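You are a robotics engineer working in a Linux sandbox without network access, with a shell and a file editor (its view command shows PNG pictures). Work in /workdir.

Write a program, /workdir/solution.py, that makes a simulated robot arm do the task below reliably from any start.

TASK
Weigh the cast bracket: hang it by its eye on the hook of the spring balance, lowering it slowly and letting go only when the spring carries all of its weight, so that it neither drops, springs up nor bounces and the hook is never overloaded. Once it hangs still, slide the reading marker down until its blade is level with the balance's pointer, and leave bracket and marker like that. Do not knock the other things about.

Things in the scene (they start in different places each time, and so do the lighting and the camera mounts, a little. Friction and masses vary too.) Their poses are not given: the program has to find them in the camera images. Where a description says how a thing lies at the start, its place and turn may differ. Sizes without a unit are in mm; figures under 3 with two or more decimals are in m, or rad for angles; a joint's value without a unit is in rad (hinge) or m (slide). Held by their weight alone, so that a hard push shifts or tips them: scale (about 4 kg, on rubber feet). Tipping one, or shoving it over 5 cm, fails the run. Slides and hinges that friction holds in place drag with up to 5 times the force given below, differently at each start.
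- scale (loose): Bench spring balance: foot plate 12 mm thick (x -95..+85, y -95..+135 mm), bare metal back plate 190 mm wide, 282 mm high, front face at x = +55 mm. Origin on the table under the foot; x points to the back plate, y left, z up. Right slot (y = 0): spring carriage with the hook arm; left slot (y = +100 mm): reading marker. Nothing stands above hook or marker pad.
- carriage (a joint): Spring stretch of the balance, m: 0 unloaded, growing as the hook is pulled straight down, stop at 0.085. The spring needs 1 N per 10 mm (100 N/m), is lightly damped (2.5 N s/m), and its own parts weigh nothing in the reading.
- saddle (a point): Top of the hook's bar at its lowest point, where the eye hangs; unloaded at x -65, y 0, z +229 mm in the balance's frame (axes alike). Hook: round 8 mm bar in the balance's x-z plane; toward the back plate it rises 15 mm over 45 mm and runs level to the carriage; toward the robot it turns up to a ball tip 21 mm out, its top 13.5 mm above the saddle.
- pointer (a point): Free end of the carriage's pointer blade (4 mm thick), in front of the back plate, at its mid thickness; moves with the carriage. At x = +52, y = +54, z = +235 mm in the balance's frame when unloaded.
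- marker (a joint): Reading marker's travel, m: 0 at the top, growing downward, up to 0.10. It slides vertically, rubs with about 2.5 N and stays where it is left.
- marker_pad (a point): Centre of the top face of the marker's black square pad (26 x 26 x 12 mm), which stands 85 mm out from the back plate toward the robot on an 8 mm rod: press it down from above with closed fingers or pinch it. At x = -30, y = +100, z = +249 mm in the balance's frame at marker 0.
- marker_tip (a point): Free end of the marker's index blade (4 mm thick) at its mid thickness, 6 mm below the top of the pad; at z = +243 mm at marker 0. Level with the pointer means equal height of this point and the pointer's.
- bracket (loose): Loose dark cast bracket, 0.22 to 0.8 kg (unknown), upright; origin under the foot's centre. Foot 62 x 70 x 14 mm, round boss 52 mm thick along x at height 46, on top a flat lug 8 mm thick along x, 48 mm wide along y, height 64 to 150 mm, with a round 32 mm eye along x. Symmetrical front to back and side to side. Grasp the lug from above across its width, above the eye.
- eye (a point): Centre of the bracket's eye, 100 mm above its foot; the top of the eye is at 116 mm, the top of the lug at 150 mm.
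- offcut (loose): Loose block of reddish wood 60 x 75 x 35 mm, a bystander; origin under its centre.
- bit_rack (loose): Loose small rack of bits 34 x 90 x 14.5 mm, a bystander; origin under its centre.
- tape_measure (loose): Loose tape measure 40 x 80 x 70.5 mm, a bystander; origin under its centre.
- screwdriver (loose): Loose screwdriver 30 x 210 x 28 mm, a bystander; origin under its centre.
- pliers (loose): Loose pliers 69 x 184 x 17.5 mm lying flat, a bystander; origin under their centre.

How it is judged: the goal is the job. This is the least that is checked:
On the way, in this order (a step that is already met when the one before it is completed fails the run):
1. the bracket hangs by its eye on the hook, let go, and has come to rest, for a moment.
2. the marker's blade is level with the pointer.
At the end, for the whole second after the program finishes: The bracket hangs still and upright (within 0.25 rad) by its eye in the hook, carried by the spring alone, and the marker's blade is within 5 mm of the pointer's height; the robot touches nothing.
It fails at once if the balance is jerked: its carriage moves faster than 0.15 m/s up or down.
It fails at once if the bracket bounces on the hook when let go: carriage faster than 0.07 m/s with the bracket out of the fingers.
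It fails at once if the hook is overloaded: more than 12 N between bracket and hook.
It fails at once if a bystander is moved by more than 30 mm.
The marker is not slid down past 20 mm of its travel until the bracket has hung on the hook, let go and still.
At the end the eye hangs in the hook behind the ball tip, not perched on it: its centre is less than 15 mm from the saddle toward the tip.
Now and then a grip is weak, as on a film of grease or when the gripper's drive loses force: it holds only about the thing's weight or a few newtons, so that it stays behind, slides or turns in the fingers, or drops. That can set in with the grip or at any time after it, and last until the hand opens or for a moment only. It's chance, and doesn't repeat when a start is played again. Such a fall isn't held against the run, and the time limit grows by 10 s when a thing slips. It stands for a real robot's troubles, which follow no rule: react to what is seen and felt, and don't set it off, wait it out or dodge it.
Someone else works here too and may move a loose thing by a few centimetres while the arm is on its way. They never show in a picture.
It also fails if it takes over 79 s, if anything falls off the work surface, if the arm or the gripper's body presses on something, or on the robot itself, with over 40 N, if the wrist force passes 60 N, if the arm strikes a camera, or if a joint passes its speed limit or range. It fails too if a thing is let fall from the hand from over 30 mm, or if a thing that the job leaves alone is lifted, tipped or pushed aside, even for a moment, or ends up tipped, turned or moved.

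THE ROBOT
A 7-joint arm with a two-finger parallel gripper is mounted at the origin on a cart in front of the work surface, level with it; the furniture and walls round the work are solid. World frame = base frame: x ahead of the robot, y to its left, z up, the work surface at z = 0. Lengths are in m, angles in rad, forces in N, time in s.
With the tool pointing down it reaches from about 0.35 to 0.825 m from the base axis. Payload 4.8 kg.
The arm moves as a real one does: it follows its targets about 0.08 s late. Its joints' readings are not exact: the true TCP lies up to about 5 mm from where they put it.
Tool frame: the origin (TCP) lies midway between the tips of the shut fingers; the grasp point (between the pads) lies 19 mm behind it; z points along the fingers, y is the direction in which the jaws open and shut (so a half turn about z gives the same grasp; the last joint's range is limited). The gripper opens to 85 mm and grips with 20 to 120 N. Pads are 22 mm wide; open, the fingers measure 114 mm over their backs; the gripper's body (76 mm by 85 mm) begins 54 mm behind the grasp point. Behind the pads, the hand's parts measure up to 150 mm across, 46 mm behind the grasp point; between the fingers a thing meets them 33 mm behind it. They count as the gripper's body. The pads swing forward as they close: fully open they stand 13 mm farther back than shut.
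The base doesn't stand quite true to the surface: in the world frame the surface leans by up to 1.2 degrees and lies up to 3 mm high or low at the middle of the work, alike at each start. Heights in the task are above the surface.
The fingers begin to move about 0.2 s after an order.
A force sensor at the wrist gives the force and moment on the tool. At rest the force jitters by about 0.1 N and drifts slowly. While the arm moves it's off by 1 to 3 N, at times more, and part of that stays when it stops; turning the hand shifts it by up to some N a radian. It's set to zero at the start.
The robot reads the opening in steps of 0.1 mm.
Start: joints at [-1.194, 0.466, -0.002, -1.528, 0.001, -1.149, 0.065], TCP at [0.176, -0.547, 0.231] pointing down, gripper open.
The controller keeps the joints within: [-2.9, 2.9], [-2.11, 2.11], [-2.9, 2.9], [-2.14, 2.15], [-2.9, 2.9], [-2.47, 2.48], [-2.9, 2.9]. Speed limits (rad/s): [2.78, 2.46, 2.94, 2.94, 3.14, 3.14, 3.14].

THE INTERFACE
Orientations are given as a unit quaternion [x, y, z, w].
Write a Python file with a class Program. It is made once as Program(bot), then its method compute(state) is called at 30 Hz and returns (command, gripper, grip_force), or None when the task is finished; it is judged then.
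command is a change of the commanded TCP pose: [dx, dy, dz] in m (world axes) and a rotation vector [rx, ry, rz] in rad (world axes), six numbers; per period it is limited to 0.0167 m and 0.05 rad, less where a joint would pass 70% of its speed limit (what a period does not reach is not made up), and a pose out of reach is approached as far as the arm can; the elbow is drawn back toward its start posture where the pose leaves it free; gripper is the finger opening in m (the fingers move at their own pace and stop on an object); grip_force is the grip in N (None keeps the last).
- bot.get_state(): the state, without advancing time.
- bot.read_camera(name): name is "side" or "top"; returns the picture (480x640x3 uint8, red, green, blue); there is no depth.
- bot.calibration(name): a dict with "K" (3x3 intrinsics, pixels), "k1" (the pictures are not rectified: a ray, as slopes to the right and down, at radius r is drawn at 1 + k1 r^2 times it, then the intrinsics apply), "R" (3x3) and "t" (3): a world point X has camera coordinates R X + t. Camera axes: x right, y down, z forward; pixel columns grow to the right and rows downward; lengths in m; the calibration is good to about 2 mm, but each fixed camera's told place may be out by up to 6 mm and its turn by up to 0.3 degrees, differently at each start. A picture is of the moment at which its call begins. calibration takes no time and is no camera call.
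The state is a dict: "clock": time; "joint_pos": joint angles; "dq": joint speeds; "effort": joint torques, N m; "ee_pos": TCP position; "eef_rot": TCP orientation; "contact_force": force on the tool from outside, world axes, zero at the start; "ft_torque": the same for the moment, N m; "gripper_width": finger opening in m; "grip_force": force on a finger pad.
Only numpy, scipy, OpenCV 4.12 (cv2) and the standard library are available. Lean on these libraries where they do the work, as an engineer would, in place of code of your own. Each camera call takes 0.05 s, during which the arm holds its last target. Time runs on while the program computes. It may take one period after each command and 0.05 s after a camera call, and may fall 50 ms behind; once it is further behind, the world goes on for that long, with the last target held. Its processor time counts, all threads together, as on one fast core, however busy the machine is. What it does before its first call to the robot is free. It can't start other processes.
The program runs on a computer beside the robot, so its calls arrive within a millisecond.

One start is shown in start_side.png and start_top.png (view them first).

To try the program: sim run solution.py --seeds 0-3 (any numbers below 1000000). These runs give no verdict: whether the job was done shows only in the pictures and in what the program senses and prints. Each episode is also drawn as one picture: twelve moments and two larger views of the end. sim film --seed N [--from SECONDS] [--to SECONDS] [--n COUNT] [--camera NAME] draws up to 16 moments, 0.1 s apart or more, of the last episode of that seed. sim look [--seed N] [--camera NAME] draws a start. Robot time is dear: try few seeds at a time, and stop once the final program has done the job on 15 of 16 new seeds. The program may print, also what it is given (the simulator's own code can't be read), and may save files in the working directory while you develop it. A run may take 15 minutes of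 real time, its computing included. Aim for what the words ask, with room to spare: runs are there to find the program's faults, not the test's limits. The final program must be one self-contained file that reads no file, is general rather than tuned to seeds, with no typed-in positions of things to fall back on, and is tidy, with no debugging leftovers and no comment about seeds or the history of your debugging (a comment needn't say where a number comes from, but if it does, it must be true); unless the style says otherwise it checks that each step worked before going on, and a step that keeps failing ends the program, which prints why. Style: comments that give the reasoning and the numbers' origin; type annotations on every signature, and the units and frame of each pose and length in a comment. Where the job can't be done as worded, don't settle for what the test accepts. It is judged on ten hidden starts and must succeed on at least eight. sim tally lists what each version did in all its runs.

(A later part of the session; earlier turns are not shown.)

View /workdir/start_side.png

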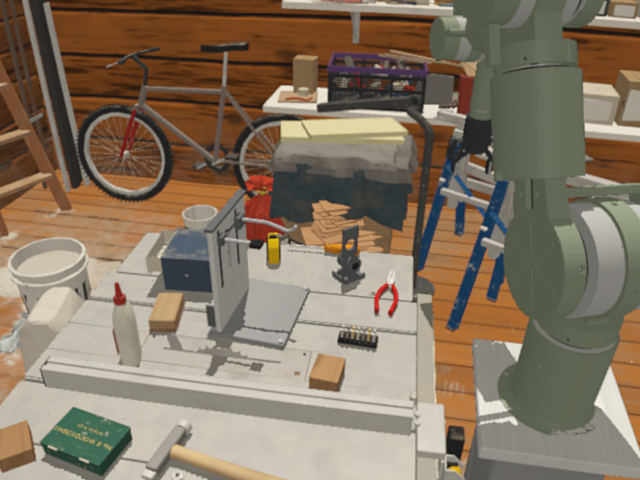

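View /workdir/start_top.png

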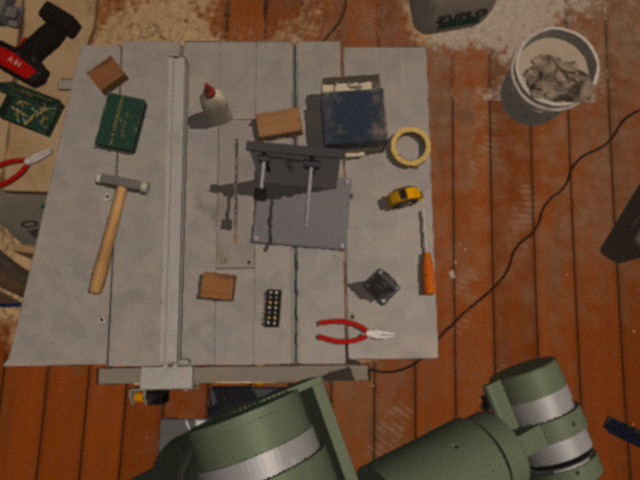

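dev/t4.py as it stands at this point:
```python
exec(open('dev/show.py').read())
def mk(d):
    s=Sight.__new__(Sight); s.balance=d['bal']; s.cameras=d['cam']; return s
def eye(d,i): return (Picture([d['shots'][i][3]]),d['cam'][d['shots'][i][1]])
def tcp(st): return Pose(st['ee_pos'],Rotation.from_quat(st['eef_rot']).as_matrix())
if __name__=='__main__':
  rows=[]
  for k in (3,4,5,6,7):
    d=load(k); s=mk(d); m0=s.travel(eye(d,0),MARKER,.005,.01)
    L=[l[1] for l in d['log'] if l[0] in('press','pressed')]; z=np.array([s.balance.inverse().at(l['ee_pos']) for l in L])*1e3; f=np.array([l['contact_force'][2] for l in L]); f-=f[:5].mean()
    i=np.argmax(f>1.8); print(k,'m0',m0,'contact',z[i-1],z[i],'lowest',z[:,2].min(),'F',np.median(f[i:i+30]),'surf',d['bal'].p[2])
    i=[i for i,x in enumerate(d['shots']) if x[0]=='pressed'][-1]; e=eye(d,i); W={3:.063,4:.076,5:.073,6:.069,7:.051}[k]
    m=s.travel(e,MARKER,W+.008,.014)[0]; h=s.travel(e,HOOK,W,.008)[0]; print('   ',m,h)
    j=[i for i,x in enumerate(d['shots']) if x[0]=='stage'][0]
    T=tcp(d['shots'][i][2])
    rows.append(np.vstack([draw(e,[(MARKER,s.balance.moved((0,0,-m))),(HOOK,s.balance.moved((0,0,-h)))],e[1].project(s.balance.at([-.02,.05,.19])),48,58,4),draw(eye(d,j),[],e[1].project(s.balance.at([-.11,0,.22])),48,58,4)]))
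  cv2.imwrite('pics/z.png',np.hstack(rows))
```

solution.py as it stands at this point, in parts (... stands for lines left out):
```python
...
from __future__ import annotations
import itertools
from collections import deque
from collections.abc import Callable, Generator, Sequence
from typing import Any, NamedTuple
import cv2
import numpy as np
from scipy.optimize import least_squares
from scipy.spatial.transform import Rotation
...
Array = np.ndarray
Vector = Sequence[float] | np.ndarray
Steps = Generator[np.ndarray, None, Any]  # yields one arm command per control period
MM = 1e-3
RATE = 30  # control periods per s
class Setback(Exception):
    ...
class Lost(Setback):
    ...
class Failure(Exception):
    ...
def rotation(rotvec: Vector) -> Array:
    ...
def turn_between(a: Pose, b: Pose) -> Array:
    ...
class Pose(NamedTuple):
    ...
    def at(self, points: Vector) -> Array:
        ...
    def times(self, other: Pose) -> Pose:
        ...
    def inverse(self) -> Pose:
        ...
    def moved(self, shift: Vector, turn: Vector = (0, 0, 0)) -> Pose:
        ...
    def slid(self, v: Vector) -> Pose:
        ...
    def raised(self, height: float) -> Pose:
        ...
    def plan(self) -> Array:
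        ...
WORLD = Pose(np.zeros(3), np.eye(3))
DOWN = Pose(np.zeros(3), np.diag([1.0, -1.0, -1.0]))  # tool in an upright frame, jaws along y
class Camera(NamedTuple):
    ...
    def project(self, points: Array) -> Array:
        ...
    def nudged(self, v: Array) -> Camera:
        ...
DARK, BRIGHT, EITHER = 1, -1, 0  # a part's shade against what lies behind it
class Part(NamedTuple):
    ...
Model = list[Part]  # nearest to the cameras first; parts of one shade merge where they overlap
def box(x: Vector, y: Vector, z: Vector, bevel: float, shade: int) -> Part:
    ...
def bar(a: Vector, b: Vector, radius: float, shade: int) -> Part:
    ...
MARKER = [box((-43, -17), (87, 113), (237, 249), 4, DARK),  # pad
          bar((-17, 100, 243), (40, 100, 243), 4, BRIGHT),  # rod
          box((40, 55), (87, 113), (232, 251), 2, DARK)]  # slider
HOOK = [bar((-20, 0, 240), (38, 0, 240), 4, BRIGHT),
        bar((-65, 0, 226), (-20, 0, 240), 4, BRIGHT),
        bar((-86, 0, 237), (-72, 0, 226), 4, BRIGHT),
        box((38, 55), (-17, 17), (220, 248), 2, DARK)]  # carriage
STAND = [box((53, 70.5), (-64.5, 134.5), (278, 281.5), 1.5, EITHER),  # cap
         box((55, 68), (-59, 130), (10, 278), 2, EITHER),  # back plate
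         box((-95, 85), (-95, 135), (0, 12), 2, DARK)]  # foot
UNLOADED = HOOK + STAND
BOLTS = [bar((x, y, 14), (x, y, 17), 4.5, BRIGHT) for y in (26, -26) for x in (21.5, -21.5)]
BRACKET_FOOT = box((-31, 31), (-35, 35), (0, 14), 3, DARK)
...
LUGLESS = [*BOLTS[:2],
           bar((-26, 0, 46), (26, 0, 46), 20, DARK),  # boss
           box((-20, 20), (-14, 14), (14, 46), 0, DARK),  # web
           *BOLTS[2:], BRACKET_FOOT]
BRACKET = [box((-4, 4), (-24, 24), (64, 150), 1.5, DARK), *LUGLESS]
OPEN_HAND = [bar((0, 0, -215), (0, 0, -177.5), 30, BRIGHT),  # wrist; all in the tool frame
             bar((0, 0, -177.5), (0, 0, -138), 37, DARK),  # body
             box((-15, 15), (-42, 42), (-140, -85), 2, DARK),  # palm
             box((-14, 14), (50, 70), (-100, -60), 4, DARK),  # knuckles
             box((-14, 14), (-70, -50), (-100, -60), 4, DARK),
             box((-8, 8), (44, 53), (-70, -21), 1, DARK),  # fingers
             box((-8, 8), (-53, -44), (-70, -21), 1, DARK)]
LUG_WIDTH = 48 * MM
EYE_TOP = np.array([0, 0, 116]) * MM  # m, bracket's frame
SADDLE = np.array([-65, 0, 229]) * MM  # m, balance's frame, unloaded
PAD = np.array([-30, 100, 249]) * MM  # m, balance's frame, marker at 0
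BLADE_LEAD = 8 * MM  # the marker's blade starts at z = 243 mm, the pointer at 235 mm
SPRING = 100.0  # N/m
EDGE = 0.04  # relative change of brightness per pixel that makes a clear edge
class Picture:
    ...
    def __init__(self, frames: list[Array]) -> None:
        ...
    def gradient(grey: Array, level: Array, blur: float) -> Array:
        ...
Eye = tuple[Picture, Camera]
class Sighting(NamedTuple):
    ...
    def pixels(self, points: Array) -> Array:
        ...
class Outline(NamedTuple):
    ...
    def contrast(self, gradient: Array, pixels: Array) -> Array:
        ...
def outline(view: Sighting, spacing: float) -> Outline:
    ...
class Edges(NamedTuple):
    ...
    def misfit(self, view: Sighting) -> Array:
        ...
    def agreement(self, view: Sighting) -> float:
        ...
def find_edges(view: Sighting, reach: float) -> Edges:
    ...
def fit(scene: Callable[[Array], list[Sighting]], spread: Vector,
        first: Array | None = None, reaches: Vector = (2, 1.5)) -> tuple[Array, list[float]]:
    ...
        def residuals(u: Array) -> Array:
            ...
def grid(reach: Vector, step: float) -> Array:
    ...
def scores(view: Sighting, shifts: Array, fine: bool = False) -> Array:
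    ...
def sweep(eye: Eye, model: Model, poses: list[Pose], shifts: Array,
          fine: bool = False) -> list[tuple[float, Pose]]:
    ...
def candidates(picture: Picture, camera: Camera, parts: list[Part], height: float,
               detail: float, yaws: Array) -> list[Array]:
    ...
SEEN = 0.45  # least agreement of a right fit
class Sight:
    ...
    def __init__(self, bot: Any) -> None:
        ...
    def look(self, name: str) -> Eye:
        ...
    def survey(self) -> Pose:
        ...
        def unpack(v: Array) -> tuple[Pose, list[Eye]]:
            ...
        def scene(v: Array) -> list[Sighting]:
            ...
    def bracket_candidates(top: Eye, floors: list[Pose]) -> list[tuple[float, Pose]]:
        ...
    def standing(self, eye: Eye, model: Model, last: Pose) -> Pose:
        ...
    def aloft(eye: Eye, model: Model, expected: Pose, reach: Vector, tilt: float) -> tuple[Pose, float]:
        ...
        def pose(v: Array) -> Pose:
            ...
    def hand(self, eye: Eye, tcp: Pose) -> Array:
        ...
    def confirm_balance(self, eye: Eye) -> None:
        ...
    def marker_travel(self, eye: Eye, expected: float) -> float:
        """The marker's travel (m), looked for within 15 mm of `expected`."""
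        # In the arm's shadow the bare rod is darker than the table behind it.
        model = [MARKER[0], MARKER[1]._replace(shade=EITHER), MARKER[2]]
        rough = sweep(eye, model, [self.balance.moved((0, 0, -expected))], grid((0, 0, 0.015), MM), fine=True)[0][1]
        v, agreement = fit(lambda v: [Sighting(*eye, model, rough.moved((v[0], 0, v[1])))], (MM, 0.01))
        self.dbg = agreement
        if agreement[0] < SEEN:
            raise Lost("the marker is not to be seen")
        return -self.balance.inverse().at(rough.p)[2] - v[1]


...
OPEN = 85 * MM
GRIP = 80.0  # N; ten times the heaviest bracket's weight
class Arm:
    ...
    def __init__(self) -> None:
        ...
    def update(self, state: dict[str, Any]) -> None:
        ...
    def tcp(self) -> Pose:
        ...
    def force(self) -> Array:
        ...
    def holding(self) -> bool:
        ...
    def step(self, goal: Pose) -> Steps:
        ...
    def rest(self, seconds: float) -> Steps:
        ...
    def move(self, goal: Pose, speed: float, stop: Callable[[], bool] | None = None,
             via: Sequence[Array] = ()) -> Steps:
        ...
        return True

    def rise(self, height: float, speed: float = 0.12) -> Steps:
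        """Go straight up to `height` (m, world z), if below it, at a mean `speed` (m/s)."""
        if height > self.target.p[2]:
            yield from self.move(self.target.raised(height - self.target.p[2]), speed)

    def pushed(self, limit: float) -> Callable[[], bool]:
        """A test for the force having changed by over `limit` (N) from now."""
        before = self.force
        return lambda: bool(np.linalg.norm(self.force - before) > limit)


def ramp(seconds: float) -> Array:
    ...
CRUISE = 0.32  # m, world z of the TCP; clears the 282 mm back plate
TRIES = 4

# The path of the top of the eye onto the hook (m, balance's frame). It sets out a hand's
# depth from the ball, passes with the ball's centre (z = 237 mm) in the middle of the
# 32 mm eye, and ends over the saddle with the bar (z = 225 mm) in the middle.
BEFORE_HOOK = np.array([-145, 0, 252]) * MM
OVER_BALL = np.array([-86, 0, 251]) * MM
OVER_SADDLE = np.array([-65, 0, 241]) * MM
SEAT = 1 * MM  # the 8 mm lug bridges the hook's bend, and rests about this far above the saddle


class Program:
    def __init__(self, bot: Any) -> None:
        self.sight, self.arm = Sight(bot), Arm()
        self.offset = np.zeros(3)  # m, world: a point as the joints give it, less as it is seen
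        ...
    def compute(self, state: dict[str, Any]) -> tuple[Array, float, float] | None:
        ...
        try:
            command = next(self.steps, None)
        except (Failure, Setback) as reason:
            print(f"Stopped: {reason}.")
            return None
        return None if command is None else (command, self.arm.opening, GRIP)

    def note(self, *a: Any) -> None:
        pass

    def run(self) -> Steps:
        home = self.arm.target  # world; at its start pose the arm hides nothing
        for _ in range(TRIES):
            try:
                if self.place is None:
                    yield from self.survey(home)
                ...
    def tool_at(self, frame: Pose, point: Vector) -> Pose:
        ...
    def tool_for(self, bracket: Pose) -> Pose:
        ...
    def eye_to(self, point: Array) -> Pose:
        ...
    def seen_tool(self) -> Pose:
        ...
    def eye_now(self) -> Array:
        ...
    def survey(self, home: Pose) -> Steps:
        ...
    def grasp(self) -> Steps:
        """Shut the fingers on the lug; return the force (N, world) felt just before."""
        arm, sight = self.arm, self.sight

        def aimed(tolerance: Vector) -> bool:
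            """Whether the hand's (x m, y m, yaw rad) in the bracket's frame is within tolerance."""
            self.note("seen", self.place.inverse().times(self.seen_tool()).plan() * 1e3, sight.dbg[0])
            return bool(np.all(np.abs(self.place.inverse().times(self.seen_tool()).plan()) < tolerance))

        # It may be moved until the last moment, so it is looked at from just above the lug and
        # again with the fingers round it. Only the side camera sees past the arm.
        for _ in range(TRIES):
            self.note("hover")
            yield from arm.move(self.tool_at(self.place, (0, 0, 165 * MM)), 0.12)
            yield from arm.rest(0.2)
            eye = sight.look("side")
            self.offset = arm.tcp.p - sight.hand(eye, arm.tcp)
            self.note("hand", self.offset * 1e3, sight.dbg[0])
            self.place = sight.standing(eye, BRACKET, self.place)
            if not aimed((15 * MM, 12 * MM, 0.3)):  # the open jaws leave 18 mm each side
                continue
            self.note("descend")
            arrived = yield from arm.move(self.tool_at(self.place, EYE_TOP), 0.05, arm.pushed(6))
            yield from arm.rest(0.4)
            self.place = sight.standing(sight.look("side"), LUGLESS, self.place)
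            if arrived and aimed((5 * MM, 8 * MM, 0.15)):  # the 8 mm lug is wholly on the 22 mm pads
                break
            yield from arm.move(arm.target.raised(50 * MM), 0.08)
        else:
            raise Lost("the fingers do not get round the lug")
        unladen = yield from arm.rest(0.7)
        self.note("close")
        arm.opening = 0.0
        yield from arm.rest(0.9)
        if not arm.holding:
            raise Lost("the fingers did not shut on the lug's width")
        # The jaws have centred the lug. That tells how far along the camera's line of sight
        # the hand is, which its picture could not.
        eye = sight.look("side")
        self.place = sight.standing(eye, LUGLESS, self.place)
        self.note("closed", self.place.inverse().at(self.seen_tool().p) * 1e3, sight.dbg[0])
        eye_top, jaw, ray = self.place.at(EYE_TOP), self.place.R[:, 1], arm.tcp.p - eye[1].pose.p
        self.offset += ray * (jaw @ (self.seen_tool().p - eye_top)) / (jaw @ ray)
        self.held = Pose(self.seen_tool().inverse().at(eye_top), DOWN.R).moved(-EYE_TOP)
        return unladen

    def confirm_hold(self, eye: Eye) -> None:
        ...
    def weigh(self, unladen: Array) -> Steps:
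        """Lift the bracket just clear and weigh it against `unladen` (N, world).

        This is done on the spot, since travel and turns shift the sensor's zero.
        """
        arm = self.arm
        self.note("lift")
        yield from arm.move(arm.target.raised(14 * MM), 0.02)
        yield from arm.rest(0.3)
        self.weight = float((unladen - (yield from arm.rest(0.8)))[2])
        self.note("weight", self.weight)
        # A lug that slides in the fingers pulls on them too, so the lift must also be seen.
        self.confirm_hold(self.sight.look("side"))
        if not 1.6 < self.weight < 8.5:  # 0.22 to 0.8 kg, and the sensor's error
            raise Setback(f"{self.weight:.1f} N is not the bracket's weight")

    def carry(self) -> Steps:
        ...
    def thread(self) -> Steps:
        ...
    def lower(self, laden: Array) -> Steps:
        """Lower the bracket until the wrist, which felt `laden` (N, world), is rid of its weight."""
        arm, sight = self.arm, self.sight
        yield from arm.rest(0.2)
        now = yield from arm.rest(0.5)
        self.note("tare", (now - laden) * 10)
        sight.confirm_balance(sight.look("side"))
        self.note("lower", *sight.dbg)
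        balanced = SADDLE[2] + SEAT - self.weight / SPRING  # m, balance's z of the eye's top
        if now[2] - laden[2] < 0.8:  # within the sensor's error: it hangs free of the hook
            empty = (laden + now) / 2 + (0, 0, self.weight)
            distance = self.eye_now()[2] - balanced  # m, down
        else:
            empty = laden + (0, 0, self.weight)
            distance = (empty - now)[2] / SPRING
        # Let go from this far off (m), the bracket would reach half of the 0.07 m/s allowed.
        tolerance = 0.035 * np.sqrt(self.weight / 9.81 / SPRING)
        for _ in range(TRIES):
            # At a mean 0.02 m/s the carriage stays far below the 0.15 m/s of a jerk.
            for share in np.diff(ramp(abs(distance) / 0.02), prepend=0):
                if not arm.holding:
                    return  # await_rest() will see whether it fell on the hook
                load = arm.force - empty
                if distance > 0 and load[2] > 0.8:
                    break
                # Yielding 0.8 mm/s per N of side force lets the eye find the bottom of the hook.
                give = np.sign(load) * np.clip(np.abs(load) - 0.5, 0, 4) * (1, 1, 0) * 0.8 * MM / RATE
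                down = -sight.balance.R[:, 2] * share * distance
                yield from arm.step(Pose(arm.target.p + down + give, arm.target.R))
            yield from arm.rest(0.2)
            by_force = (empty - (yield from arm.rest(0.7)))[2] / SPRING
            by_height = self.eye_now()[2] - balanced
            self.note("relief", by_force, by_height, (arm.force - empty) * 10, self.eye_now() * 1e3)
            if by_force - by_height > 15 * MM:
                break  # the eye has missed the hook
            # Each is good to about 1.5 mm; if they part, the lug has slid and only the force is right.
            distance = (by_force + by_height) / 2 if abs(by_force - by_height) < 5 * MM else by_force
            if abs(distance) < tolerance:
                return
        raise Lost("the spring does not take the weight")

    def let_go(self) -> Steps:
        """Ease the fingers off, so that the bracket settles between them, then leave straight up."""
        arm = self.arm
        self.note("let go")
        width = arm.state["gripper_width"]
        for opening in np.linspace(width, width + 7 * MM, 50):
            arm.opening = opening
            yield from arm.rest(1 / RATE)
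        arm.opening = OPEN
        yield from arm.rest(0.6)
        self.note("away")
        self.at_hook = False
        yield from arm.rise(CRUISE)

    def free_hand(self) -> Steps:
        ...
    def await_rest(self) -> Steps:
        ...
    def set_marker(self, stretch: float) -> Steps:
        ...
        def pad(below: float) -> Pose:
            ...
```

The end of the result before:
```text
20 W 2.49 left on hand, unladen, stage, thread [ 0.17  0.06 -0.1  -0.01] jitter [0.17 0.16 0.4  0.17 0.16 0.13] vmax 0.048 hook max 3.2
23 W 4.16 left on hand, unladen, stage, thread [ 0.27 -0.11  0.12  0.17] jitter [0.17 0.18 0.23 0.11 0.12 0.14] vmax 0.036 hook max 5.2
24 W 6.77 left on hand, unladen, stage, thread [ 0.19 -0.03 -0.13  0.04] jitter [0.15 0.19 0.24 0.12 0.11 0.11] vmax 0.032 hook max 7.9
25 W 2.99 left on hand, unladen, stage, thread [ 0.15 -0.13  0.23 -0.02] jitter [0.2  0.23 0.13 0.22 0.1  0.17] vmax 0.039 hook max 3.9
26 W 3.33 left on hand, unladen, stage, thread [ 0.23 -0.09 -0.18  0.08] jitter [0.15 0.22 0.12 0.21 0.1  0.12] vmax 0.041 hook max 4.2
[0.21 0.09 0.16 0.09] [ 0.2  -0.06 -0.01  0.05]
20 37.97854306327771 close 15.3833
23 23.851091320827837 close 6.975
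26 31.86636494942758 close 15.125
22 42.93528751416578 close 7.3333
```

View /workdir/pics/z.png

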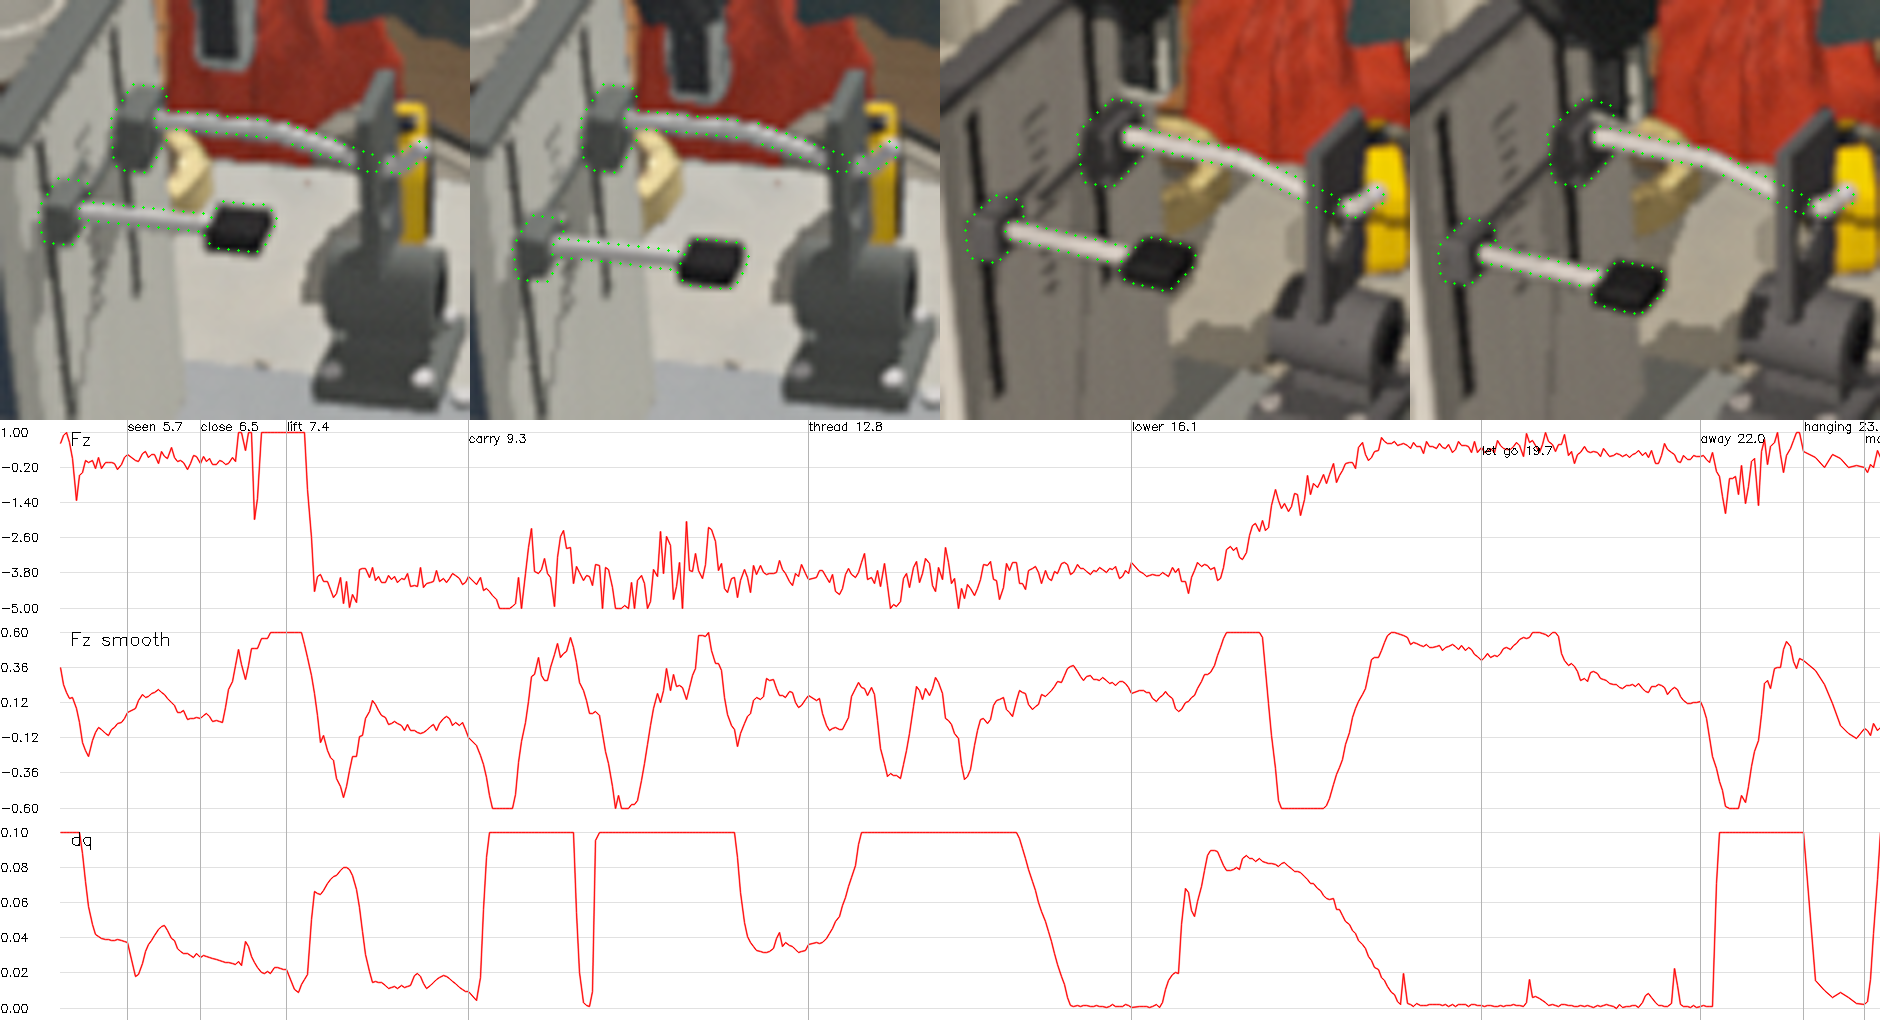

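```bash
cd /workdir; python3 - <<'E'
exec(open('dev/t4.py').read().split("if __name__")[0])
import itertools as it
V={'either':[MARKER[0],MARKER[1]._replace(shade=EITHER),MARKER[2]],'norod':[MARKER[0],MARKER[2]],'bright':MARKER,'pad':MARKER[:1]}
for k in (2,3,4,5,6,7,8,9,10,11,20,21,22,23,24,25,26):
    d=load(k); s=mk(d); I=[i for i,x in enumerate(d['shots']) if x[0]=='pressed']
    if not I: continue
    Z=[249-1e3*min(s.balance.inverse().at(l[1]['ee_pos'])[2] for l in d['log'] if l[0] in('press','pressed') and l[1]['clock']<d['shots'][i][2]['clock']) for i in I]
    print(k,end=' ')
    for n,M in V.items():
        T=[];A=[]
        for i,z in zip(I,Z):
            e=eye(d,i); r=sweep(e,M,[s.balance.moved((0,0,-z*MM))],grid((0,0,.015),MM),fine=True)[0][1]
            v,a=fit(lambda v:[Sighting(*e,M,r.moved((v[0],0,v[1])))],(MM,.01)); T.append(1e3*(-s.balance.inverse().at(r.p)[2]-v[1])); A.append(a[0])
        print(n,(np.array(Z)-T)[:2],'%.2f'%min(A),end=' | ')
    print()
E
```

```text
3 either [3.7 4.8] 0.68 | norod [4.3 4.3] 0.66 | bright [4.2 3.9] 0.38 | pad [3.9 4.1] 0.90 | 
4 either [4.7 4.7] 0.88 | norod [4.  3.9] 0.79 | bright [4.7 4.7] 0.88 | pad [3.7 3.6] 1.00 | 
5 either [4.7 4.6] 0.75 | norod [2.6 3.3] 0.70 | bright [4.7 4.6] 0.75 | pad [2.6 3.1] 1.00 | 
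6 either [6.7 6.4] 0.91 | norod [6.  5.4] 0.79 | bright [6.7 6.4] 0.91 | pad [5.8 5.2] 1.00 | 
7 either [4.8 4.7] 0.77 | norod [3.4 3.5] 0.59 | bright [4.8 4.7] 0.78 | pad [3.4 3.5] 0.95 | 
8 either [4.4 4.6] 0.89 | norod [4.7 5.2] 0.84 | bright [4.9 5.4] 0.66 | pad [4.4 4.9] 1.00 | 
9 either [1.8 3.4] 0.74 | norod [2.8 3.5] 0.84 | bright [3.7 3.7] 0.70 | pad [2.3 3.4] 0.95 | 
10 either [4.2 4.3] 0.87 | norod [3.3 3.4] 0.84 | bright [4.3 4.4] 0.87 | pad [3.2 3.3] 1.00 | 
11 either [4.1 4. ] 0.92 | norod [3.9 3.8] 0.82 | bright [4.1 4. ] 0.92 | pad [3.8 3.7] 1.00 | 
20 either [4.1 1.8] 0.66 | norod [2.4 2.5] 0.75 | bright [4.1 4.2] 0.66 | pad [2.1 2.3] 0.95 | 
21 either [6.3 6.5] 0.87 | norod [4.7 5.1] 0.78 | bright [6.3 6.5] 0.87 | pad [4.7 5.1] 1.00 | 
22 either [4.9 4.9] 0.83 | norod [4.4 4.7] 0.72 | bright [5.  5.3] 0.78 | pad [4.2 4.4] 0.90 | 
23 either [5.5 5.6] 0.82 | norod [5.1 5.3] 0.68 | bright [5.5 5.6] 0.82 | pad [5.2 5.4] 1.00 | 
24 either [5.7 5.9] 0.77 | norod [5.3 5.1] 0.74 | bright [6.  6.1] 0.74 | pad [5.  4.4] 0.79 | 
25 either [4.8 4.4] 0.90 | norod [4.2 3.6] 0.79 | bright [4.8 4.4] 0.90 | pad [3.7 3.4] 1.00 | 
26 either [3.1 2.6] 0.74 | norod [2.7 2.8] 0.76 | bright [3.2 2.9] 0.64 | pad [2.4 2.6] 0.84 |
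```

```bash
cd /workdir; python3 - <<'E'
import re
s=open('solution.py').read()
def rep(a,b):
    global s
    assert s.count(a)>=1,a
    s=s.replace(a,b)
rep('''        # In the arm's shadow the bare rod is darker than the table behind it.
        model = [MARKER[0], MARKER[1]._replace(shade=EITHER), MARKER[2]]
''','''        # The bare rod is left out: it is brighter or darker than the table as the light falls.
        model = [part for part in MARKER if part.shade == DARK]
''')
rep('''        unladen = yield from arm.rest(0.7)
        self.note("close")
        arm.opening = 0.0
        yield from arm.rest(0.9)
''','''        unladen = yield from arm.rest(1.0)
        self.note("close")
        # The pads swing down as they shut; meeting the lug slowly keeps them from ramming it.
        yield from arm.ease_fingers(LUG_WIDTH + 16 * MM, LUG_WIDTH - 3 * MM, 0.8)
        arm.opening = 0.0
        yield from arm.rest(0.5)
''')
rep('''        for opening in np.linspace(width, width + 7 * MM, 50):
            arm.opening = opening
            yield from arm.rest(1 / RATE)
''','''        yield from arm.ease_fingers(width, width + 7 * MM, 1.6)
''')
rep('''    def pushed(self''','''    def ease_fingers(self, start: float, end: float, seconds: float) -> Steps:
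        """Order the opening from `start` to `end` (m) at an even pace."""
        for opening in np.linspace(start, end, round(seconds * RATE)):
            self.opening = float(opening)
            yield from self.rest(1 / RATE)

    def pushed(self''')
rep("(yield from arm.rest(0.8)))[2])","(yield from arm.rest(1.0)))[2])")
rep("SEAT = 1 * MM  # the 8 mm lug bridges the hook's bend, and rests about this far above the saddle",
'''# The 8 mm lug bridges the hook's bend, so the top of the eye stays a little above the
# saddle, and a little more while the hand keeps it from settling. Both were measured.
SEAT, HELD_SEAT = 1 * MM, 2.3 * MM''')
rep("balanced = SADDLE[2] + SEAT -","balanced = SADDLE[2] + HELD_SEAT -")
open('dev/with_notes.py','w').write(s)
s=re.sub(r'(?m)^ *self\.note\(.*\n','',s)
s=re.sub(r'(?m)^ *self\.dbg ?=.*\n','',s)
rep('''    def note(self, *a: Any) -> None:
        pass

''','')
open('solution.py','w').write(s)
E
cat solution.py; awk 'length>110' solution.py
```

```text
"""Hang the cast bracket on the spring balance and set the reading marker.

Sight: outlines of simple solid models are fitted to the edges in the pictures.
Touch: the bracket is weighed at the wrist as it leaves the table, and lowered on
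the hook until the wrist is relieved of just that weight.

Units are m, rad, N and s; a figure followed by `* MM`, or given to box() or bar(),
is in mm. "World" is the robot's base frame; the balance's and the bracket's own
frames are those of the task description.
"""
from __future__ import annotations

import itertools
from collections import deque
from collections.abc import Callable, Generator, Sequence
from typing import Any, NamedTuple

import cv2
import numpy as np
from scipy.optimize import least_squares
from scipy.spatial.transform import Rotation

cv2.setNumThreads(1)

Array = np.ndarray
Vector = Sequence[float] | np.ndarray
Steps = Generator[np.ndarray, None, Any]  # yields one arm command per control period
MM = 1e-3
RATE = 30  # control periods per s


class Setback(Exception):
    """A step did not work, but grasping anew may help."""


class Lost(Setback):
    """A thing is not where it was thought to be; the scene must be surveyed again."""


class Failure(Exception):
    """The job cannot be finished."""


# ---------------------------------------------------------------------- geometry

def rotation(rotvec: Vector) -> Array:
    """Matrix of a rotation vector (rad)."""
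    return cv2.Rodrigues(np.asarray(rotvec, float))[0]


def turn_between(a: Pose, b: Pose) -> Array:
    """Rotation vector (rad, parent axes) that takes a's axes to b's."""
    return Rotation.from_matrix(b.R @ a.R.T).as_rotvec()


class Pose(NamedTuple):
    """A frame: origin p (m) and axes R in its parent frame, the world unless stated."""
    p: Array
    R: Array

    def at(self, points: Vector) -> Array:
        """Points (m) of this frame in the parent frame."""
        return np.asarray(points) @ self.R.T + self.p

    def times(self, other: Pose) -> Pose:
        return Pose(self.at(other.p), self.R @ other.R)

    def inverse(self) -> Pose:
        return Pose(-self.p @ self.R, self.R.T)

    def moved(self, shift: Vector, turn: Vector = (0, 0, 0)) -> Pose:
        """Shifted (m), then turned (rotation vector, rad), both in its own axes."""
        return Pose(self.at(shift), self.R @ rotation(turn))

    def slid(self, v: Vector) -> Pose:
        """Moved in its own x-y plane by v = (x m, y m, yaw rad)."""
        return self.moved((v[0], v[1], 0), (0, 0, v[2]))

    def raised(self, height: float) -> Pose:
        """Shifted by `height` (m) along the parent's z axis."""
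        return Pose(self.p + (0, 0, height), self.R)

    def plan(self) -> Array:
        """(x m, y m, yaw rad) in the parent frame."""
        return np.array([*self.p[:2], np.arctan2(self.R[1, 0], self.R[0, 0])])


WORLD = Pose(np.zeros(3), np.eye(3))
DOWN = Pose(np.zeros(3), np.diag([1.0, -1.0, -1.0]))  # tool in an upright frame, jaws along y


class Camera(NamedTuple):
    K: Array
    k1: float
    pose: Pose  # world

    def project(self, points: Array) -> Array:
        """Pixels (column, row) of world points (m)."""
        local = (points - self.pose.p) @ self.pose.R
        slope = local[..., :2] / local[..., 2:]
        slope = slope * (1 + self.k1 * (slope**2).sum(-1, keepdims=True))
        return slope * self.K.diagonal()[:2] + self.K[:2, 2]

    def nudged(self, v: Array) -> Camera:
        """Corrected by v = (shift m, rotation vector rad) in its own axes."""
        return self._replace(pose=self.pose.moved(v[:3], v[3:]))


# ------------------------------------------------------------------------ models

DARK, BRIGHT, EITHER = 1, -1, 0  # a part's shade against what lies behind it


class Part(NamedTuple):
    """A convex solid."""
    corners: Array  # m, in the thing's own frame
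    shade: int


Model = list[Part]  # nearest to the cameras first; parts of one shade merge where they overlap


def box(x: Vector, y: Vector, z: Vector, bevel: float, shade: int) -> Part:
    """A bevelled box from its extents (mm)."""
    corners = np.array(list(itertools.product(x, y, z)), float)
    inward = np.sign(corners.mean(0) - corners) * bevel
    return Part(np.vstack([corners + inward * (1 - axis) for axis in np.eye(3)]) * MM, shade)


def bar(a: Vector, b: Vector, radius: float, shade: int) -> Part:
    """A round bar from a to b (mm), which lie in one x-z plane."""
    across = np.cross(np.subtract(b, a), (0, 1, 0))
    angle = np.linspace(0, 2 * np.pi, 24, endpoint=False)[:, None]
    ring = radius * (np.cos(angle) * across / np.linalg.norm(across) + np.sin(angle) * (0, 1, 0))
    return Part(np.vstack([ring + a, ring + b]) * MM, shade)


# Sizes are the task's; those it leaves out (bevels, sliders, cap, boss radius, web, most
# of the hand) were measured in pictures. Marker and hook are drawn at zero travel.
MARKER = [box((-43, -17), (87, 113), (237, 249), 4, DARK),  # pad
          bar((-17, 100, 243), (40, 100, 243), 4, BRIGHT),  # rod
          box((40, 55), (87, 113), (232, 251), 2, DARK)]  # slider
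HOOK = [bar((-20, 0, 240), (38, 0, 240), 4, BRIGHT),
        bar((-65, 0, 226), (-20, 0, 240), 4, BRIGHT),
        bar((-86, 0, 237), (-72, 0, 226), 4, BRIGHT),
        box((38, 55), (-17, 17), (220, 248), 2, DARK)]  # carriage
STAND = [box((53, 70.5), (-64.5, 134.5), (278, 281.5), 1.5, EITHER),  # cap
         box((55, 68), (-59, 130), (10, 278), 2, EITHER),  # back plate
         box((-95, 85), (-95, 135), (0, 12), 2, DARK)]  # foot
UNLOADED = HOOK + STAND
BOLTS = [bar((x, y, 14), (x, y, 17), 4.5, BRIGHT) for y in (26, -26) for x in (21.5, -21.5)]
BRACKET_FOOT = box((-31, 31), (-35, 35), (0, 14), 3, DARK)
# In the hand the lug is left out, as the fingers' edges would pass for its own.
LUGLESS = [*BOLTS[:2],
           bar((-26, 0, 46), (26, 0, 46), 20, DARK),  # boss
           box((-20, 20), (-14, 14), (14, 46), 0, DARK),  # web
           *BOLTS[2:], BRACKET_FOOT]
BRACKET = [box((-4, 4), (-24, 24), (64, 150), 1.5, DARK), *LUGLESS]
OPEN_HAND = [bar((0, 0, -215), (0, 0, -177.5), 30, BRIGHT),  # wrist; all in the tool frame
             bar((0, 0, -177.5), (0, 0, -138), 37, DARK),  # body
             box((-15, 15), (-42, 42), (-140, -85), 2, DARK),  # palm
             box((-14, 14), (50, 70), (-100, -60), 4, DARK),  # knuckles
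             box((-14, 14), (-70, -50), (-100, -60), 4, DARK),
             box((-8, 8), (44, 53), (-70, -21), 1, DARK),  # fingers
             box((-8, 8), (-53, -44), (-70, -21), 1, DARK)]

LUG_WIDTH = 48 * MM
EYE_TOP = np.array([0, 0, 116]) * MM  # m, bracket's frame
SADDLE = np.array([-65, 0, 229]) * MM  # m, balance's frame, unloaded
PAD = np.array([-30, 100, 249]) * MM  # m, balance's frame, marker at 0
BLADE_LEAD = 8 * MM  # the marker's blade starts at z = 243 mm, the pointer at 235 mm
SPRING = 100.0  # N/m


# ------------------------------------------------------------------------- sight

EDGE = 0.04  # relative change of brightness per pixel that makes a clear edge


class Picture:
    """The mean of a few frames, and its gradients relative to the local brightness."""

    def __init__(self, frames: list[Array]) -> None:
        self.rgb = np.mean(frames, axis=0, dtype=np.float32)
        grey = cv2.transform(self.rgb, np.full((1, 3), 1 / 3))
        level = cv2.GaussianBlur(grey, (0, 0), 2.5) + 20  # 20 keeps noise in the dark small
        self.sharp = self.gradient(grey, level, 0.6)  # to place an edge
        self.broad = self.gradient(grey, level, 1.3)  # to find it from a pixel or two away

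    @staticmethod
    def gradient(grey: Array, level: Array, blur: float) -> Array:
        smooth = cv2.GaussianBlur(grey, (0, 0), blur)
        return cv2.merge([cv2.Sobel(smooth, -1, dx, 1 - dx, scale=1 / 8) / level for dx in (1, 0)])


Eye = tuple[Picture, Camera]


class Sighting(NamedTuple):
    """The claim that a picture shows a model at a pose (world)."""
    picture: Picture
    camera: Camera
    model: Model
    pose: Pose

    def pixels(self, points: Array) -> Array:
        """Pixels of points (m) in the model's frame."""
        return self.camera.project(self.pose.at(points))


class Outline(NamedTuple):
    points: Array  # m, model's frame
    normals: Array  # outward, in the picture
    shade: Array

    def contrast(self, gradient: Array, pixels: Array) -> Array:
        """Edge strength of the expected sign for trial placings pixels[trial, point]."""
        sampled = cv2.remap(gradient, pixels.astype(np.float32), None, cv2.INTER_LINEAR)
        across = (sampled * self.normals).sum(-1)
        return np.where(self.shade == EITHER, np.abs(across), across * self.shade)


def outline(view: Sighting, spacing: float) -> Outline:
    """Points `spacing` pixels apart on the visible rims of the model's parts."""
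    hulls = []
    for part in view.model:
        pixels = view.pixels(part.corners)
        order = cv2.convexHull(pixels.astype(np.float32), returnPoints=False)[:, 0]
        side = np.roll(pixels[order], -1, 0) - pixels[order]
        length = np.linalg.norm(side, axis=1) + 1e-9
        normal = np.c_[side[:, 1], -side[:, 0]] / length[:, None]
        hulls.append((order, length, normal, (normal * pixels[order]).sum(1)))
    pieces = []
    for i, (part, (order, length, normal, _)) in enumerate(zip(view.model, hulls)):
        run = np.r_[0, np.cumsum(length)]
        along = np.arange(spacing / 2, run[-1], spacing)
        k = np.searchsorted(run, along) - 1
        share = ((along - run[k]) / length[k])[:, None]
        points = part.corners[order[k]] * (1 - share) + part.corners[np.roll(order, -1)[k]] * share
        pixels, free = view.pixels(points), np.ones(len(points), bool)
        for j, (_, _, other_normal, other_offset) in enumerate(hulls):
            if j < i or (j > i and view.model[j].shade == part.shade != EITHER):
                free &= (pixels @ other_normal.T - other_offset).max(1) > 1.0
        pieces.append((points[free], normal[k][free], np.full(free.sum(), part.shade)))
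    return Outline(*map(np.concatenate, zip(*pieces)))


class Edges(NamedTuple):
    """For each point of an outline, the edge found across it."""
    line: Outline
    offset: Array  # pixels, along the normal from the picture's origin
    weight: Array  # 0 for no edge to 1 for a clear one

    def misfit(self, view: Sighting) -> Array:
        """Pixels from each edge to the outline as `view` places it."""
        return (view.pixels(self.line.points) * self.line.normals).sum(1) - self.offset

    def agreement(self, view: Sighting) -> float:
        """Share of the outline that lies within a pixel of an edge."""
        return float(np.mean((self.weight > 0.3) & (np.abs(self.misfit(view)) < 1)))


def find_edges(view: Sighting, reach: float) -> Edges:
    """The best edge within `reach` pixels of each outline point, to a fraction of a pixel."""
    line = outline(view, 2.0)
    pixels, steps = view.pixels(line.points), np.arange(-reach, reach + 0.01, 0.5)
    c = line.contrast(view.picture.sharp, pixels + steps[:, None, None] * line.normals)
    peak = (c[1:-1] > c[:-2]) & (c[1:-1] >= c[2:])
    merit = np.where(peak, c[1:-1], 0) * np.exp(-(steps[1:-1, None] / reach)**2)
    k, n = merit.argmax(0) + 1, np.arange(len(pixels))
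    found = merit.max(0) > 0.4 * EDGE
    before, top, after = c[k - 1, n], c[k, n], c[k + 1, n]
    shift = steps[k] + 0.25 * (after - before) / np.maximum(2 * top - before - after, 1e-6)
    return Edges(line, (pixels * line.normals).sum(1) + shift * found, np.tanh(top / EDGE) * found)


def fit(scene: Callable[[Array], list[Sighting]], spread: Vector,
        first: Array | None = None, reaches: Vector = (2, 1.5)) -> tuple[Array, list[float]]:
    """The values (m, rad) for which scene() lies best on the edges, and each sighting's agreement.

    The values are expected to be 0 +- spread; the search begins at `first`, and looks for
    edges within each of `reaches` (pixels) in turn.
    """
    spread = np.asarray(spread)
    scaled = np.zeros(len(spread)) if first is None else first / spread
    for reach in reaches:
        edges = [find_edges(view, reach) for view in scene(scaled * spread)]

        def residuals(u: Array) -> Array:
            r = np.concatenate([e.misfit(s) * e.weight for e, s in zip(edges, scene(u * spread))])
            # Cauchy loss on the edges alone, since some belong to shadows and clutter.
            knee = reach / 4
            return np.r_[np.sign(r) * knee * np.sqrt(np.log1p((r / knee)**2)), u]

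        scaled = least_squares(residuals, scaled, method="lm", ftol=1e-3).x
    return scaled * spread, [e.agreement(s) for e, s in zip(edges, scene(scaled * spread))]


def grid(reach: Vector, step: float) -> Array:
    """All shifts (m) within +-reach = (x, y, z), `step` apart."""
    ticks = [np.arange(-round(r / step), round(r / step) + 1) * step for r in reach]
    return np.stack(np.meshgrid(*ticks), -1).reshape(-1, 3)


def scores(view: Sighting, shifts: Array, fine: bool = False) -> Array:
    """How well (-1 to 1) the outline lies on edges after each shift (m, world)."""
    line = outline(view, 1.5 if fine else 3.0)
    # Over a few centimetres the outline moves without changing its shape.
    middle = view.pose.at(line.points.mean(0))
    slide = view.camera.project(middle + shifts) - view.camera.project(middle)
    gradient = view.picture.sharp if fine else view.picture.broad
    contrast = line.contrast(gradient, view.pixels(line.points) + slide[:, None])
    return np.tanh(contrast / EDGE).mean(1)


def sweep(eye: Eye, model: Model, poses: list[Pose], shifts: Array,
          fine: bool = False) -> list[tuple[float, Pose]]:
    """Each pose (world) after its best shift (m, own axes), with its score; the best first."""
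    found = []
    for pose in poses:
        score = scores(Sighting(*eye, model, pose), shifts @ pose.R.T, fine)
        found.append((float(score.max()), pose.moved(shifts[score.argmax()])))
    return sorted(found, key=lambda item: -item[0])


def candidates(picture: Picture, camera: Camera, parts: list[Part], height: float,
               detail: float, yaws: Array) -> list[Array]:
    """Likely places (x m, y m, yaw rad; world) of parts at `height` (m), seen from above.

    The picture is redrawn as a plan of all the arm can reach, freed of shading
    coarser than `detail` (m), and correlated with the parts' shades.
    """
    cell, half = 3 * MM, 45
    x, y = np.meshgrid(np.arange(0.25, 0.9, cell), np.arange(-0.55, 0.45, cell), indexing="ij")
    pixels = camera.project(np.dstack([x, y, np.full_like(x, height)])).astype(np.float32)
    plan = cv2.remap(picture.rgb, pixels, None, cv2.INTER_LINEAR, borderMode=cv2.BORDER_REPLICATE)
    plan = np.log(plan.max(2) + 10)
    plan = np.tanh((plan - cv2.GaussianBlur(plan, (0, 0), detail / cell)) / 0.15)
    layers = []
    for yaw in yaws:
        stencil = np.zeros((2 * half + 1, 2 * half + 1), np.float32)
        for part in parts:
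< truncated lines 343-616 >
... self.let_go()
                stretch = yield from self.await_rest()
                break
            except Setback as reason:
                print(f"Setback: {reason}.")
                yield from self.free_hand()
                if isinstance(reason, Lost):
                    self.place = None
        else:
            raise Failure(f"the bracket was not hung in {TRIES} tries")
        travel = yield from self.set_marker(stretch)
        stretch = yield from self.await_rest()
        print(f"Done: the spring is stretched {stretch / MM:.1f} mm ({stretch * SPRING:.2f} N), "
              f"the blade is {(stretch + BLADE_LEAD - travel) / MM:+.1f} mm above the pointer.")

    # Seen poses and the arm's poses differ by self.offset; the next five methods convert.

    def tool_at(self, frame: Pose, point: Vector) -> Pose:
        """TCP pose (world) pointing down at a point (m) of a seen, upright frame."""
        return Pose(frame.at(point) + self.offset, frame.R @ DOWN.R)

    def tool_for(self, bracket: Pose) -> Pose:
        """TCP pose (world) at which the held bracket is seen at `bracket` (world)."""
        return Pose(bracket.p + self.offset, bracket.R).times(self.held.inverse())

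    def eye_to(self, point: Array) -> Pose:
        """TCP pose (world) that puts the top of the held eye at a point (m) of the balance."""
        return self.tool_for(self.sight.balance.moved(point - EYE_TOP))

    def seen_tool(self) -> Pose:
        """The TCP as the cameras would place it (world)."""
        return Pose(self.arm.tcp.p - self.offset, self.arm.tcp.R)

    def eye_now(self) -> Array:
        """The top of the held eye (m, balance's frame)."""
        return self.sight.balance.inverse().at(self.seen_tool().times(self.held).at(EYE_TOP))

    def survey(self, home: Pose) -> Steps:
        """Survey the scene from `home` (TCP, world), then bring the hand high over the bracket."""
        arm = self.arm
        if np.linalg.norm(arm.target.p - home.p) > 0.01:
            yield from arm.rise(CRUISE)
            yield from arm.move(home.raised(CRUISE - home.p[2]), 0.25)
        self.place = self.sight.survey()
        # The gripper's body is 38 mm deep from its axis, and the ball has a radius of 6 mm.
        if np.linalg.norm((self.sight.balance.inverse().at(self.place.p) - OVER_BALL)[:2]) < 48 * MM:
            raise Failure("the bracket stands too near the hook to be grasped from above")
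        yield from arm.move(self.tool_at(self.place, (0, 0, 0.27)), 0.25)  # over hook and pad

    def grasp(self) -> Steps:
        """Shut the fingers on the lug; return the force (N, world) felt just before."""
        arm, sight = self.arm, self.sight

        def aimed(tolerance: Vector) -> bool:
            """Whether the hand's (x m, y m, yaw rad) in the bracket's frame is within tolerance."""
            return bool(np.all(np.abs(self.place.inverse().times(self.seen_tool()).plan()) < tolerance))

        # It may be moved until the last moment, so it is looked at from just above the lug and
        # again with the fingers round it. Only the side camera sees past the arm.
        for _ in range(TRIES):
            yield from arm.move(self.tool_at(self.place, (0, 0, 165 * MM)), 0.12)
            yield from arm.rest(0.2)
            eye = sight.look("side")
            self.offset = arm.tcp.p - sight.hand(eye, arm.tcp)
            self.place = sight.standing(eye, BRACKET, self.place)
            if not aimed((15 * MM, 12 * MM, 0.3)):  # the open jaws leave 18 mm each side
                continue
            arrived = yield from arm.move(self.tool_at(self.place, EYE_TOP), 0.05, arm.pushed(6))
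            yield from arm.rest(0.4)
            self.place = sight.standing(sight.look("side"), LUGLESS, self.place)
            if arrived and aimed((5 * MM, 8 * MM, 0.15)):  # the 8 mm lug is wholly on the 22 mm pads
                break
            yield from arm.move(arm.target.raised(50 * MM), 0.08)
        else:
            raise Lost("the fingers do not get round the lug")
        unladen = yield from arm.rest(1.0)
        # The pads swing down as they shut; meeting the lug slowly keeps them from ramming it.
        yield from arm.ease_fingers(LUG_WIDTH + 16 * MM, LUG_WIDTH - 3 * MM, 0.8)
        arm.opening = 0.0
        yield from arm.rest(0.5)
        if not arm.holding:
            raise Lost("the fingers did not shut on the lug's width")
        # The jaws have centred the lug. That tells how far along the camera's line of sight
        # the hand is, which its picture could not.
        eye = sight.look("side")
        self.place = sight.standing(eye, LUGLESS, self.place)
        eye_top, jaw, ray = self.place.at(EYE_TOP), self.place.R[:, 1], arm.tcp.p - eye[1].pose.p
        self.offset += ray * (jaw @ (self.seen_tool().p - eye_top)) / (jaw @ ray)
        self.held = Pose(self.seen_tool().inverse().at(eye_top), DOWN.R).moved(-EYE_TOP)
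        return unladen

    def confirm_hold(self, eye: Eye) -> None:
        """Update the bracket's height in the hand; raise a Setback if it has slid or turned."""
        expected = self.seen_tool().times(self.held)
        seen, agreement = self.sight.aloft(eye, LUGLESS, expected, (0, 0, 36 * MM), 0.3)
        shift = expected.inverse().at(seen.at(EYE_TOP)) - EYE_TOP  # m, bracket's axes
        if not self.arm.holding or agreement < SEEN:
            raise Lost("the bracket is not in the hand")
        if np.linalg.norm(shift) > 5 * MM or np.linalg.norm(turn_between(expected, seen)[:2]) > 0.1:
            raise Setback("the bracket slipped in the fingers")
        self.held = self.held.moved(shift)

    def weigh(self, unladen: Array) -> Steps:
        """Lift the bracket just clear and weigh it against `unladen` (N, world).

        This is done on the spot, since travel and turns shift the sensor's zero.
        """
        arm = self.arm
        yield from arm.move(arm.target.raised(14 * MM), 0.02)
        yield from arm.rest(0.3)
        self.weight = float((unladen - (yield from arm.rest(1.0)))[2])
        # A lug that slides in the fingers pulls on them too, so the lift must also be seen.
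        self.confirm_hold(self.sight.look("side"))
        if not 1.6 < self.weight < 8.5:  # 0.22 to 0.8 kg, and the sensor's error
            raise Setback(f"{self.weight:.1f} N is not the bracket's weight")

    def carry(self) -> Steps:
        """Bring the eye before the hook; return the force (N, world) felt there."""
        arm = self.arm
        squeeze = arm.state["grip_force"]  # N; it falls as the lug slides off the pads
        goal = self.eye_to(BEFORE_HOOK)
        for pose in (arm.target.raised(goal.p[2] - arm.target.p[2]), goal):
            if not (yield from arm.move(pose, 0.12, lambda: arm.state["grip_force"] < 0.9 * squeeze)):
                raise Setback("the grip gave way")
        yield from arm.rest(0.3)
        laden = yield from arm.rest(0.4)
        eye = self.sight.look("side")
        self.sight.confirm_balance(eye)
        self.confirm_hold(eye)
        return laden

    def thread(self) -> Steps:
        """Pass the eye over the ball to above the saddle, touching nothing."""
        arm = self.arm
        self.at_hook = True
        bumped = arm.pushed(3)
        arrived = yield from arm.move(self.eye_to(OVER_SADDLE), 0.032, lambda: bumped() or not arm.holding,
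                                      [self.eye_to(OVER_BALL).p])
        # A bracket that slips once past the ball lands on the hook, and can be lowered from there.
        if not arrived and self.eye_now()[0] < OVER_BALL[0]:
            raise Lost("the bracket bumped or slipped in front of the hook")

    def lower(self, laden: Array) -> Steps:
        """Lower the bracket until the wrist, which felt `laden` (N, world), is rid of its weight."""
        arm, sight = self.arm, self.sight
        yield from arm.rest(0.2)
        now = yield from arm.rest(0.5)
        sight.confirm_balance(sight.look("side"))
        balanced = SADDLE[2] + HELD_SEAT - self.weight / SPRING  # m, balance's z of the eye's top
        if now[2] - laden[2] < 0.8:  # within the sensor's error: it hangs free of the hook
            empty = (laden + now) / 2 + (0, 0, self.weight)
            distance = self.eye_now()[2] - balanced  # m, down
        else:
            empty = laden + (0, 0, self.weight)
            distance = (empty - now)[2] / SPRING
        # Let go from this far off (m), the bracket would reach half of the 0.07 m/s allowed.
        tolerance = 0.035 * np.sqrt(self.weight / 9.81 / SPRING)
        for _ in range(TRIES):
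            # At a mean 0.02 m/s the carriage stays far below the 0.15 m/s of a jerk.
            for share in np.diff(ramp(abs(distance) / 0.02), prepend=0):
                if not arm.holding:
                    return  # await_rest() will see whether it fell on the hook
                load = arm.force - empty
                if distance > 0 and load[2] > 0.8:
                    break
                # Yielding 0.8 mm/s per N of side force lets the eye find the bottom of the hook.
                give = np.sign(load) * np.clip(np.abs(load) - 0.5, 0, 4) * (1, 1, 0) * 0.8 * MM / RATE
                down = -sight.balance.R[:, 2] * share * distance
                yield from arm.step(Pose(arm.target.p + down + give, arm.target.R))
            yield from arm.rest(0.2)
            by_force = (empty - (yield from arm.rest(0.7)))[2] / SPRING
            by_height = self.eye_now()[2] - balanced
            if by_force - by_height > 15 * MM:
                break  # the eye has missed the hook
            # Each is good to about 1.5 mm; if they part, the lug has slid and only the force is right.
            distance = (by_force + by_height) / 2 if abs(by_force - by_height) < 5 * MM else by_force
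            if abs(distance) < tolerance:
                return
        raise Lost("the spring does not take the weight")

    def let_go(self) -> Steps:
        """Ease the fingers off, so that the bracket settles between them, then leave straight up."""
        arm = self.arm
        width = arm.state["gripper_width"]
        yield from arm.ease_fingers(width, width + 7 * MM, 1.6)
        arm.opening = OPEN
        yield from arm.rest(0.6)
        self.at_hook = False
        yield from arm.rise(CRUISE)

    def free_hand(self) -> Steps:
        """Open the hand, after standing a bracket that is still in it where it came from."""
        arm = self.arm
        yield from arm.rest(0.1)
        if arm.holding and self.at_hook:
            via = [self.eye_to(p).p for p in (OVER_SADDLE, OVER_BALL) if p[0] < self.eye_now()[0] + 5 * MM]
            before = arm.force
            if not (yield from arm.move(self.eye_to(BEFORE_HOOK), 0.032,
                                        lambda: np.linalg.norm((arm.force - before)[:2]) > 8, via)):
                raise Failure("the bracket is caught on the hook")
        self.at_hook = False
        if arm.holding:
            # The last 38 mm are felt for: it may have slid by all of the lug's 34 mm on the pads.
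            down = self.tool_for(self.place)
            height = arm.target.p[2] - down.p[2]
            for pose in (down.raised(height), down.raised(min(height, 38 * MM))):
                if arm.holding and np.linalg.norm(pose.p - arm.target.p) > 5 * MM:
                    yield from arm.move(pose, 0.12, lambda: not arm.holding)
            if arm.holding:
                yield from arm.move(down, 0.025, arm.pushed(abs(self.weight) + 3))
                yield from arm.rest(0.2)
        if not arm.holding:
            self.place = None
        arm.opening = OPEN
        yield from arm.rest(0.7)
        yield from arm.move(arm.target.raised(50 * MM), 0.08)

    def await_rest(self) -> Steps:
        """Check that the bracket hangs in the hook and wait until it is still; return the stretch (m).

        The stretch is read from the bracket, which shows far better than the thin pointer.
        """
        sight = self.sight
        expected = sight.balance.moved(SADDLE - EYE_TOP - (0, 0, self.weight / SPRING))
        for _ in range(20):
            # Resting on one rim of its 8 mm eye, some 80 mm above its centre, it leans 0.05 rad.
            hanging, agreement = sight.aloft(sight.look("side"), BRACKET, expected, (0.022, 0, 0.007), 0.05)
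            seat = sight.balance.inverse().at(hanging.at(EYE_TOP)) - SADDLE  # m, balance's axes
            if agreement < SEEN:
                raise Lost("the bracket is not seen on the hook")
            edges = []
            for _ in range(7):  # about 0.6 s, the period of a swing or a bounce
                edges.append(find_edges(Sighting(*sight.look("side"), BRACKET, hanging), 3))
                yield from self.arm.rest(1 / RATE)
            unclear = np.min([e.weight for e in edges], axis=0) < 0.7
            sway = np.ptp([e.offset for e in edges], axis=0)[~unclear]  # pixels, of 2 mm each
            if unclear.mean() < 0.7 and np.percentile(sway, 75) < 0.2:
                if seat[0] < -14 * MM:
                    raise Failure("the bracket is perched on the hook's tip")
                return SEAT - seat[2]
        raise Failure("the bracket does not come to rest")

    def set_marker(self, stretch: float) -> Steps:
        """Press the marker down to the pointer, for a `stretch` (m); return the marker's travel (m).

        Pressing cannot bring it back up, so the first press stops 10 mm short, and each
        further one goes deeper by just what the camera shows to be missing.
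        """
        arm, sight = self.arm, self.sight
        goal = stretch + BLADE_LEAD
        travel, depth = 0.0, goal - 10 * MM  # m below the pad's top at zero travel: pad, TCP

        def pad(below: float) -> Pose:
            """TCP pose (world) on the pad's line, `below` (m) its top at zero travel."""
            return self.tool_at(sight.balance, PAD - (0, 0, below))

        arm.opening = 0.0
        yield from arm.move(pad(-50 * MM), 0.12)
        for _ in range(TRIES):
            yield from arm.move(pad(travel - 12 * MM), 0.1)
            # The slide drags with at most 12.5 N.
            if not (yield from arm.move(pad(depth), 0.025, arm.pushed(20))):
                yield from arm.rise(CRUISE)
                raise Failure("the marker does not slide")
            yield from arm.rest(0.3)
            reached = PAD[2] - sight.balance.inverse().at(self.seen_tool().p)[2]
            yield from arm.move(pad(depth - 80 * MM), 0.1)
            travel = sight.marker_travel(sight.look("side"), max(reached, travel))
            if travel > goal + 4 * MM:
                raise Failure("the marker went past the pointer")
            if travel > goal - 1.5 * MM:
                return travel
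            depth = reached + goal - travel
        raise Failure("the marker does not reach the pointer")
        rough = sweep(eye, model, [self.balance.moved((0, 0, -expected))], grid((0, 0, 0.015), MM), fine=True)[0][1]
```

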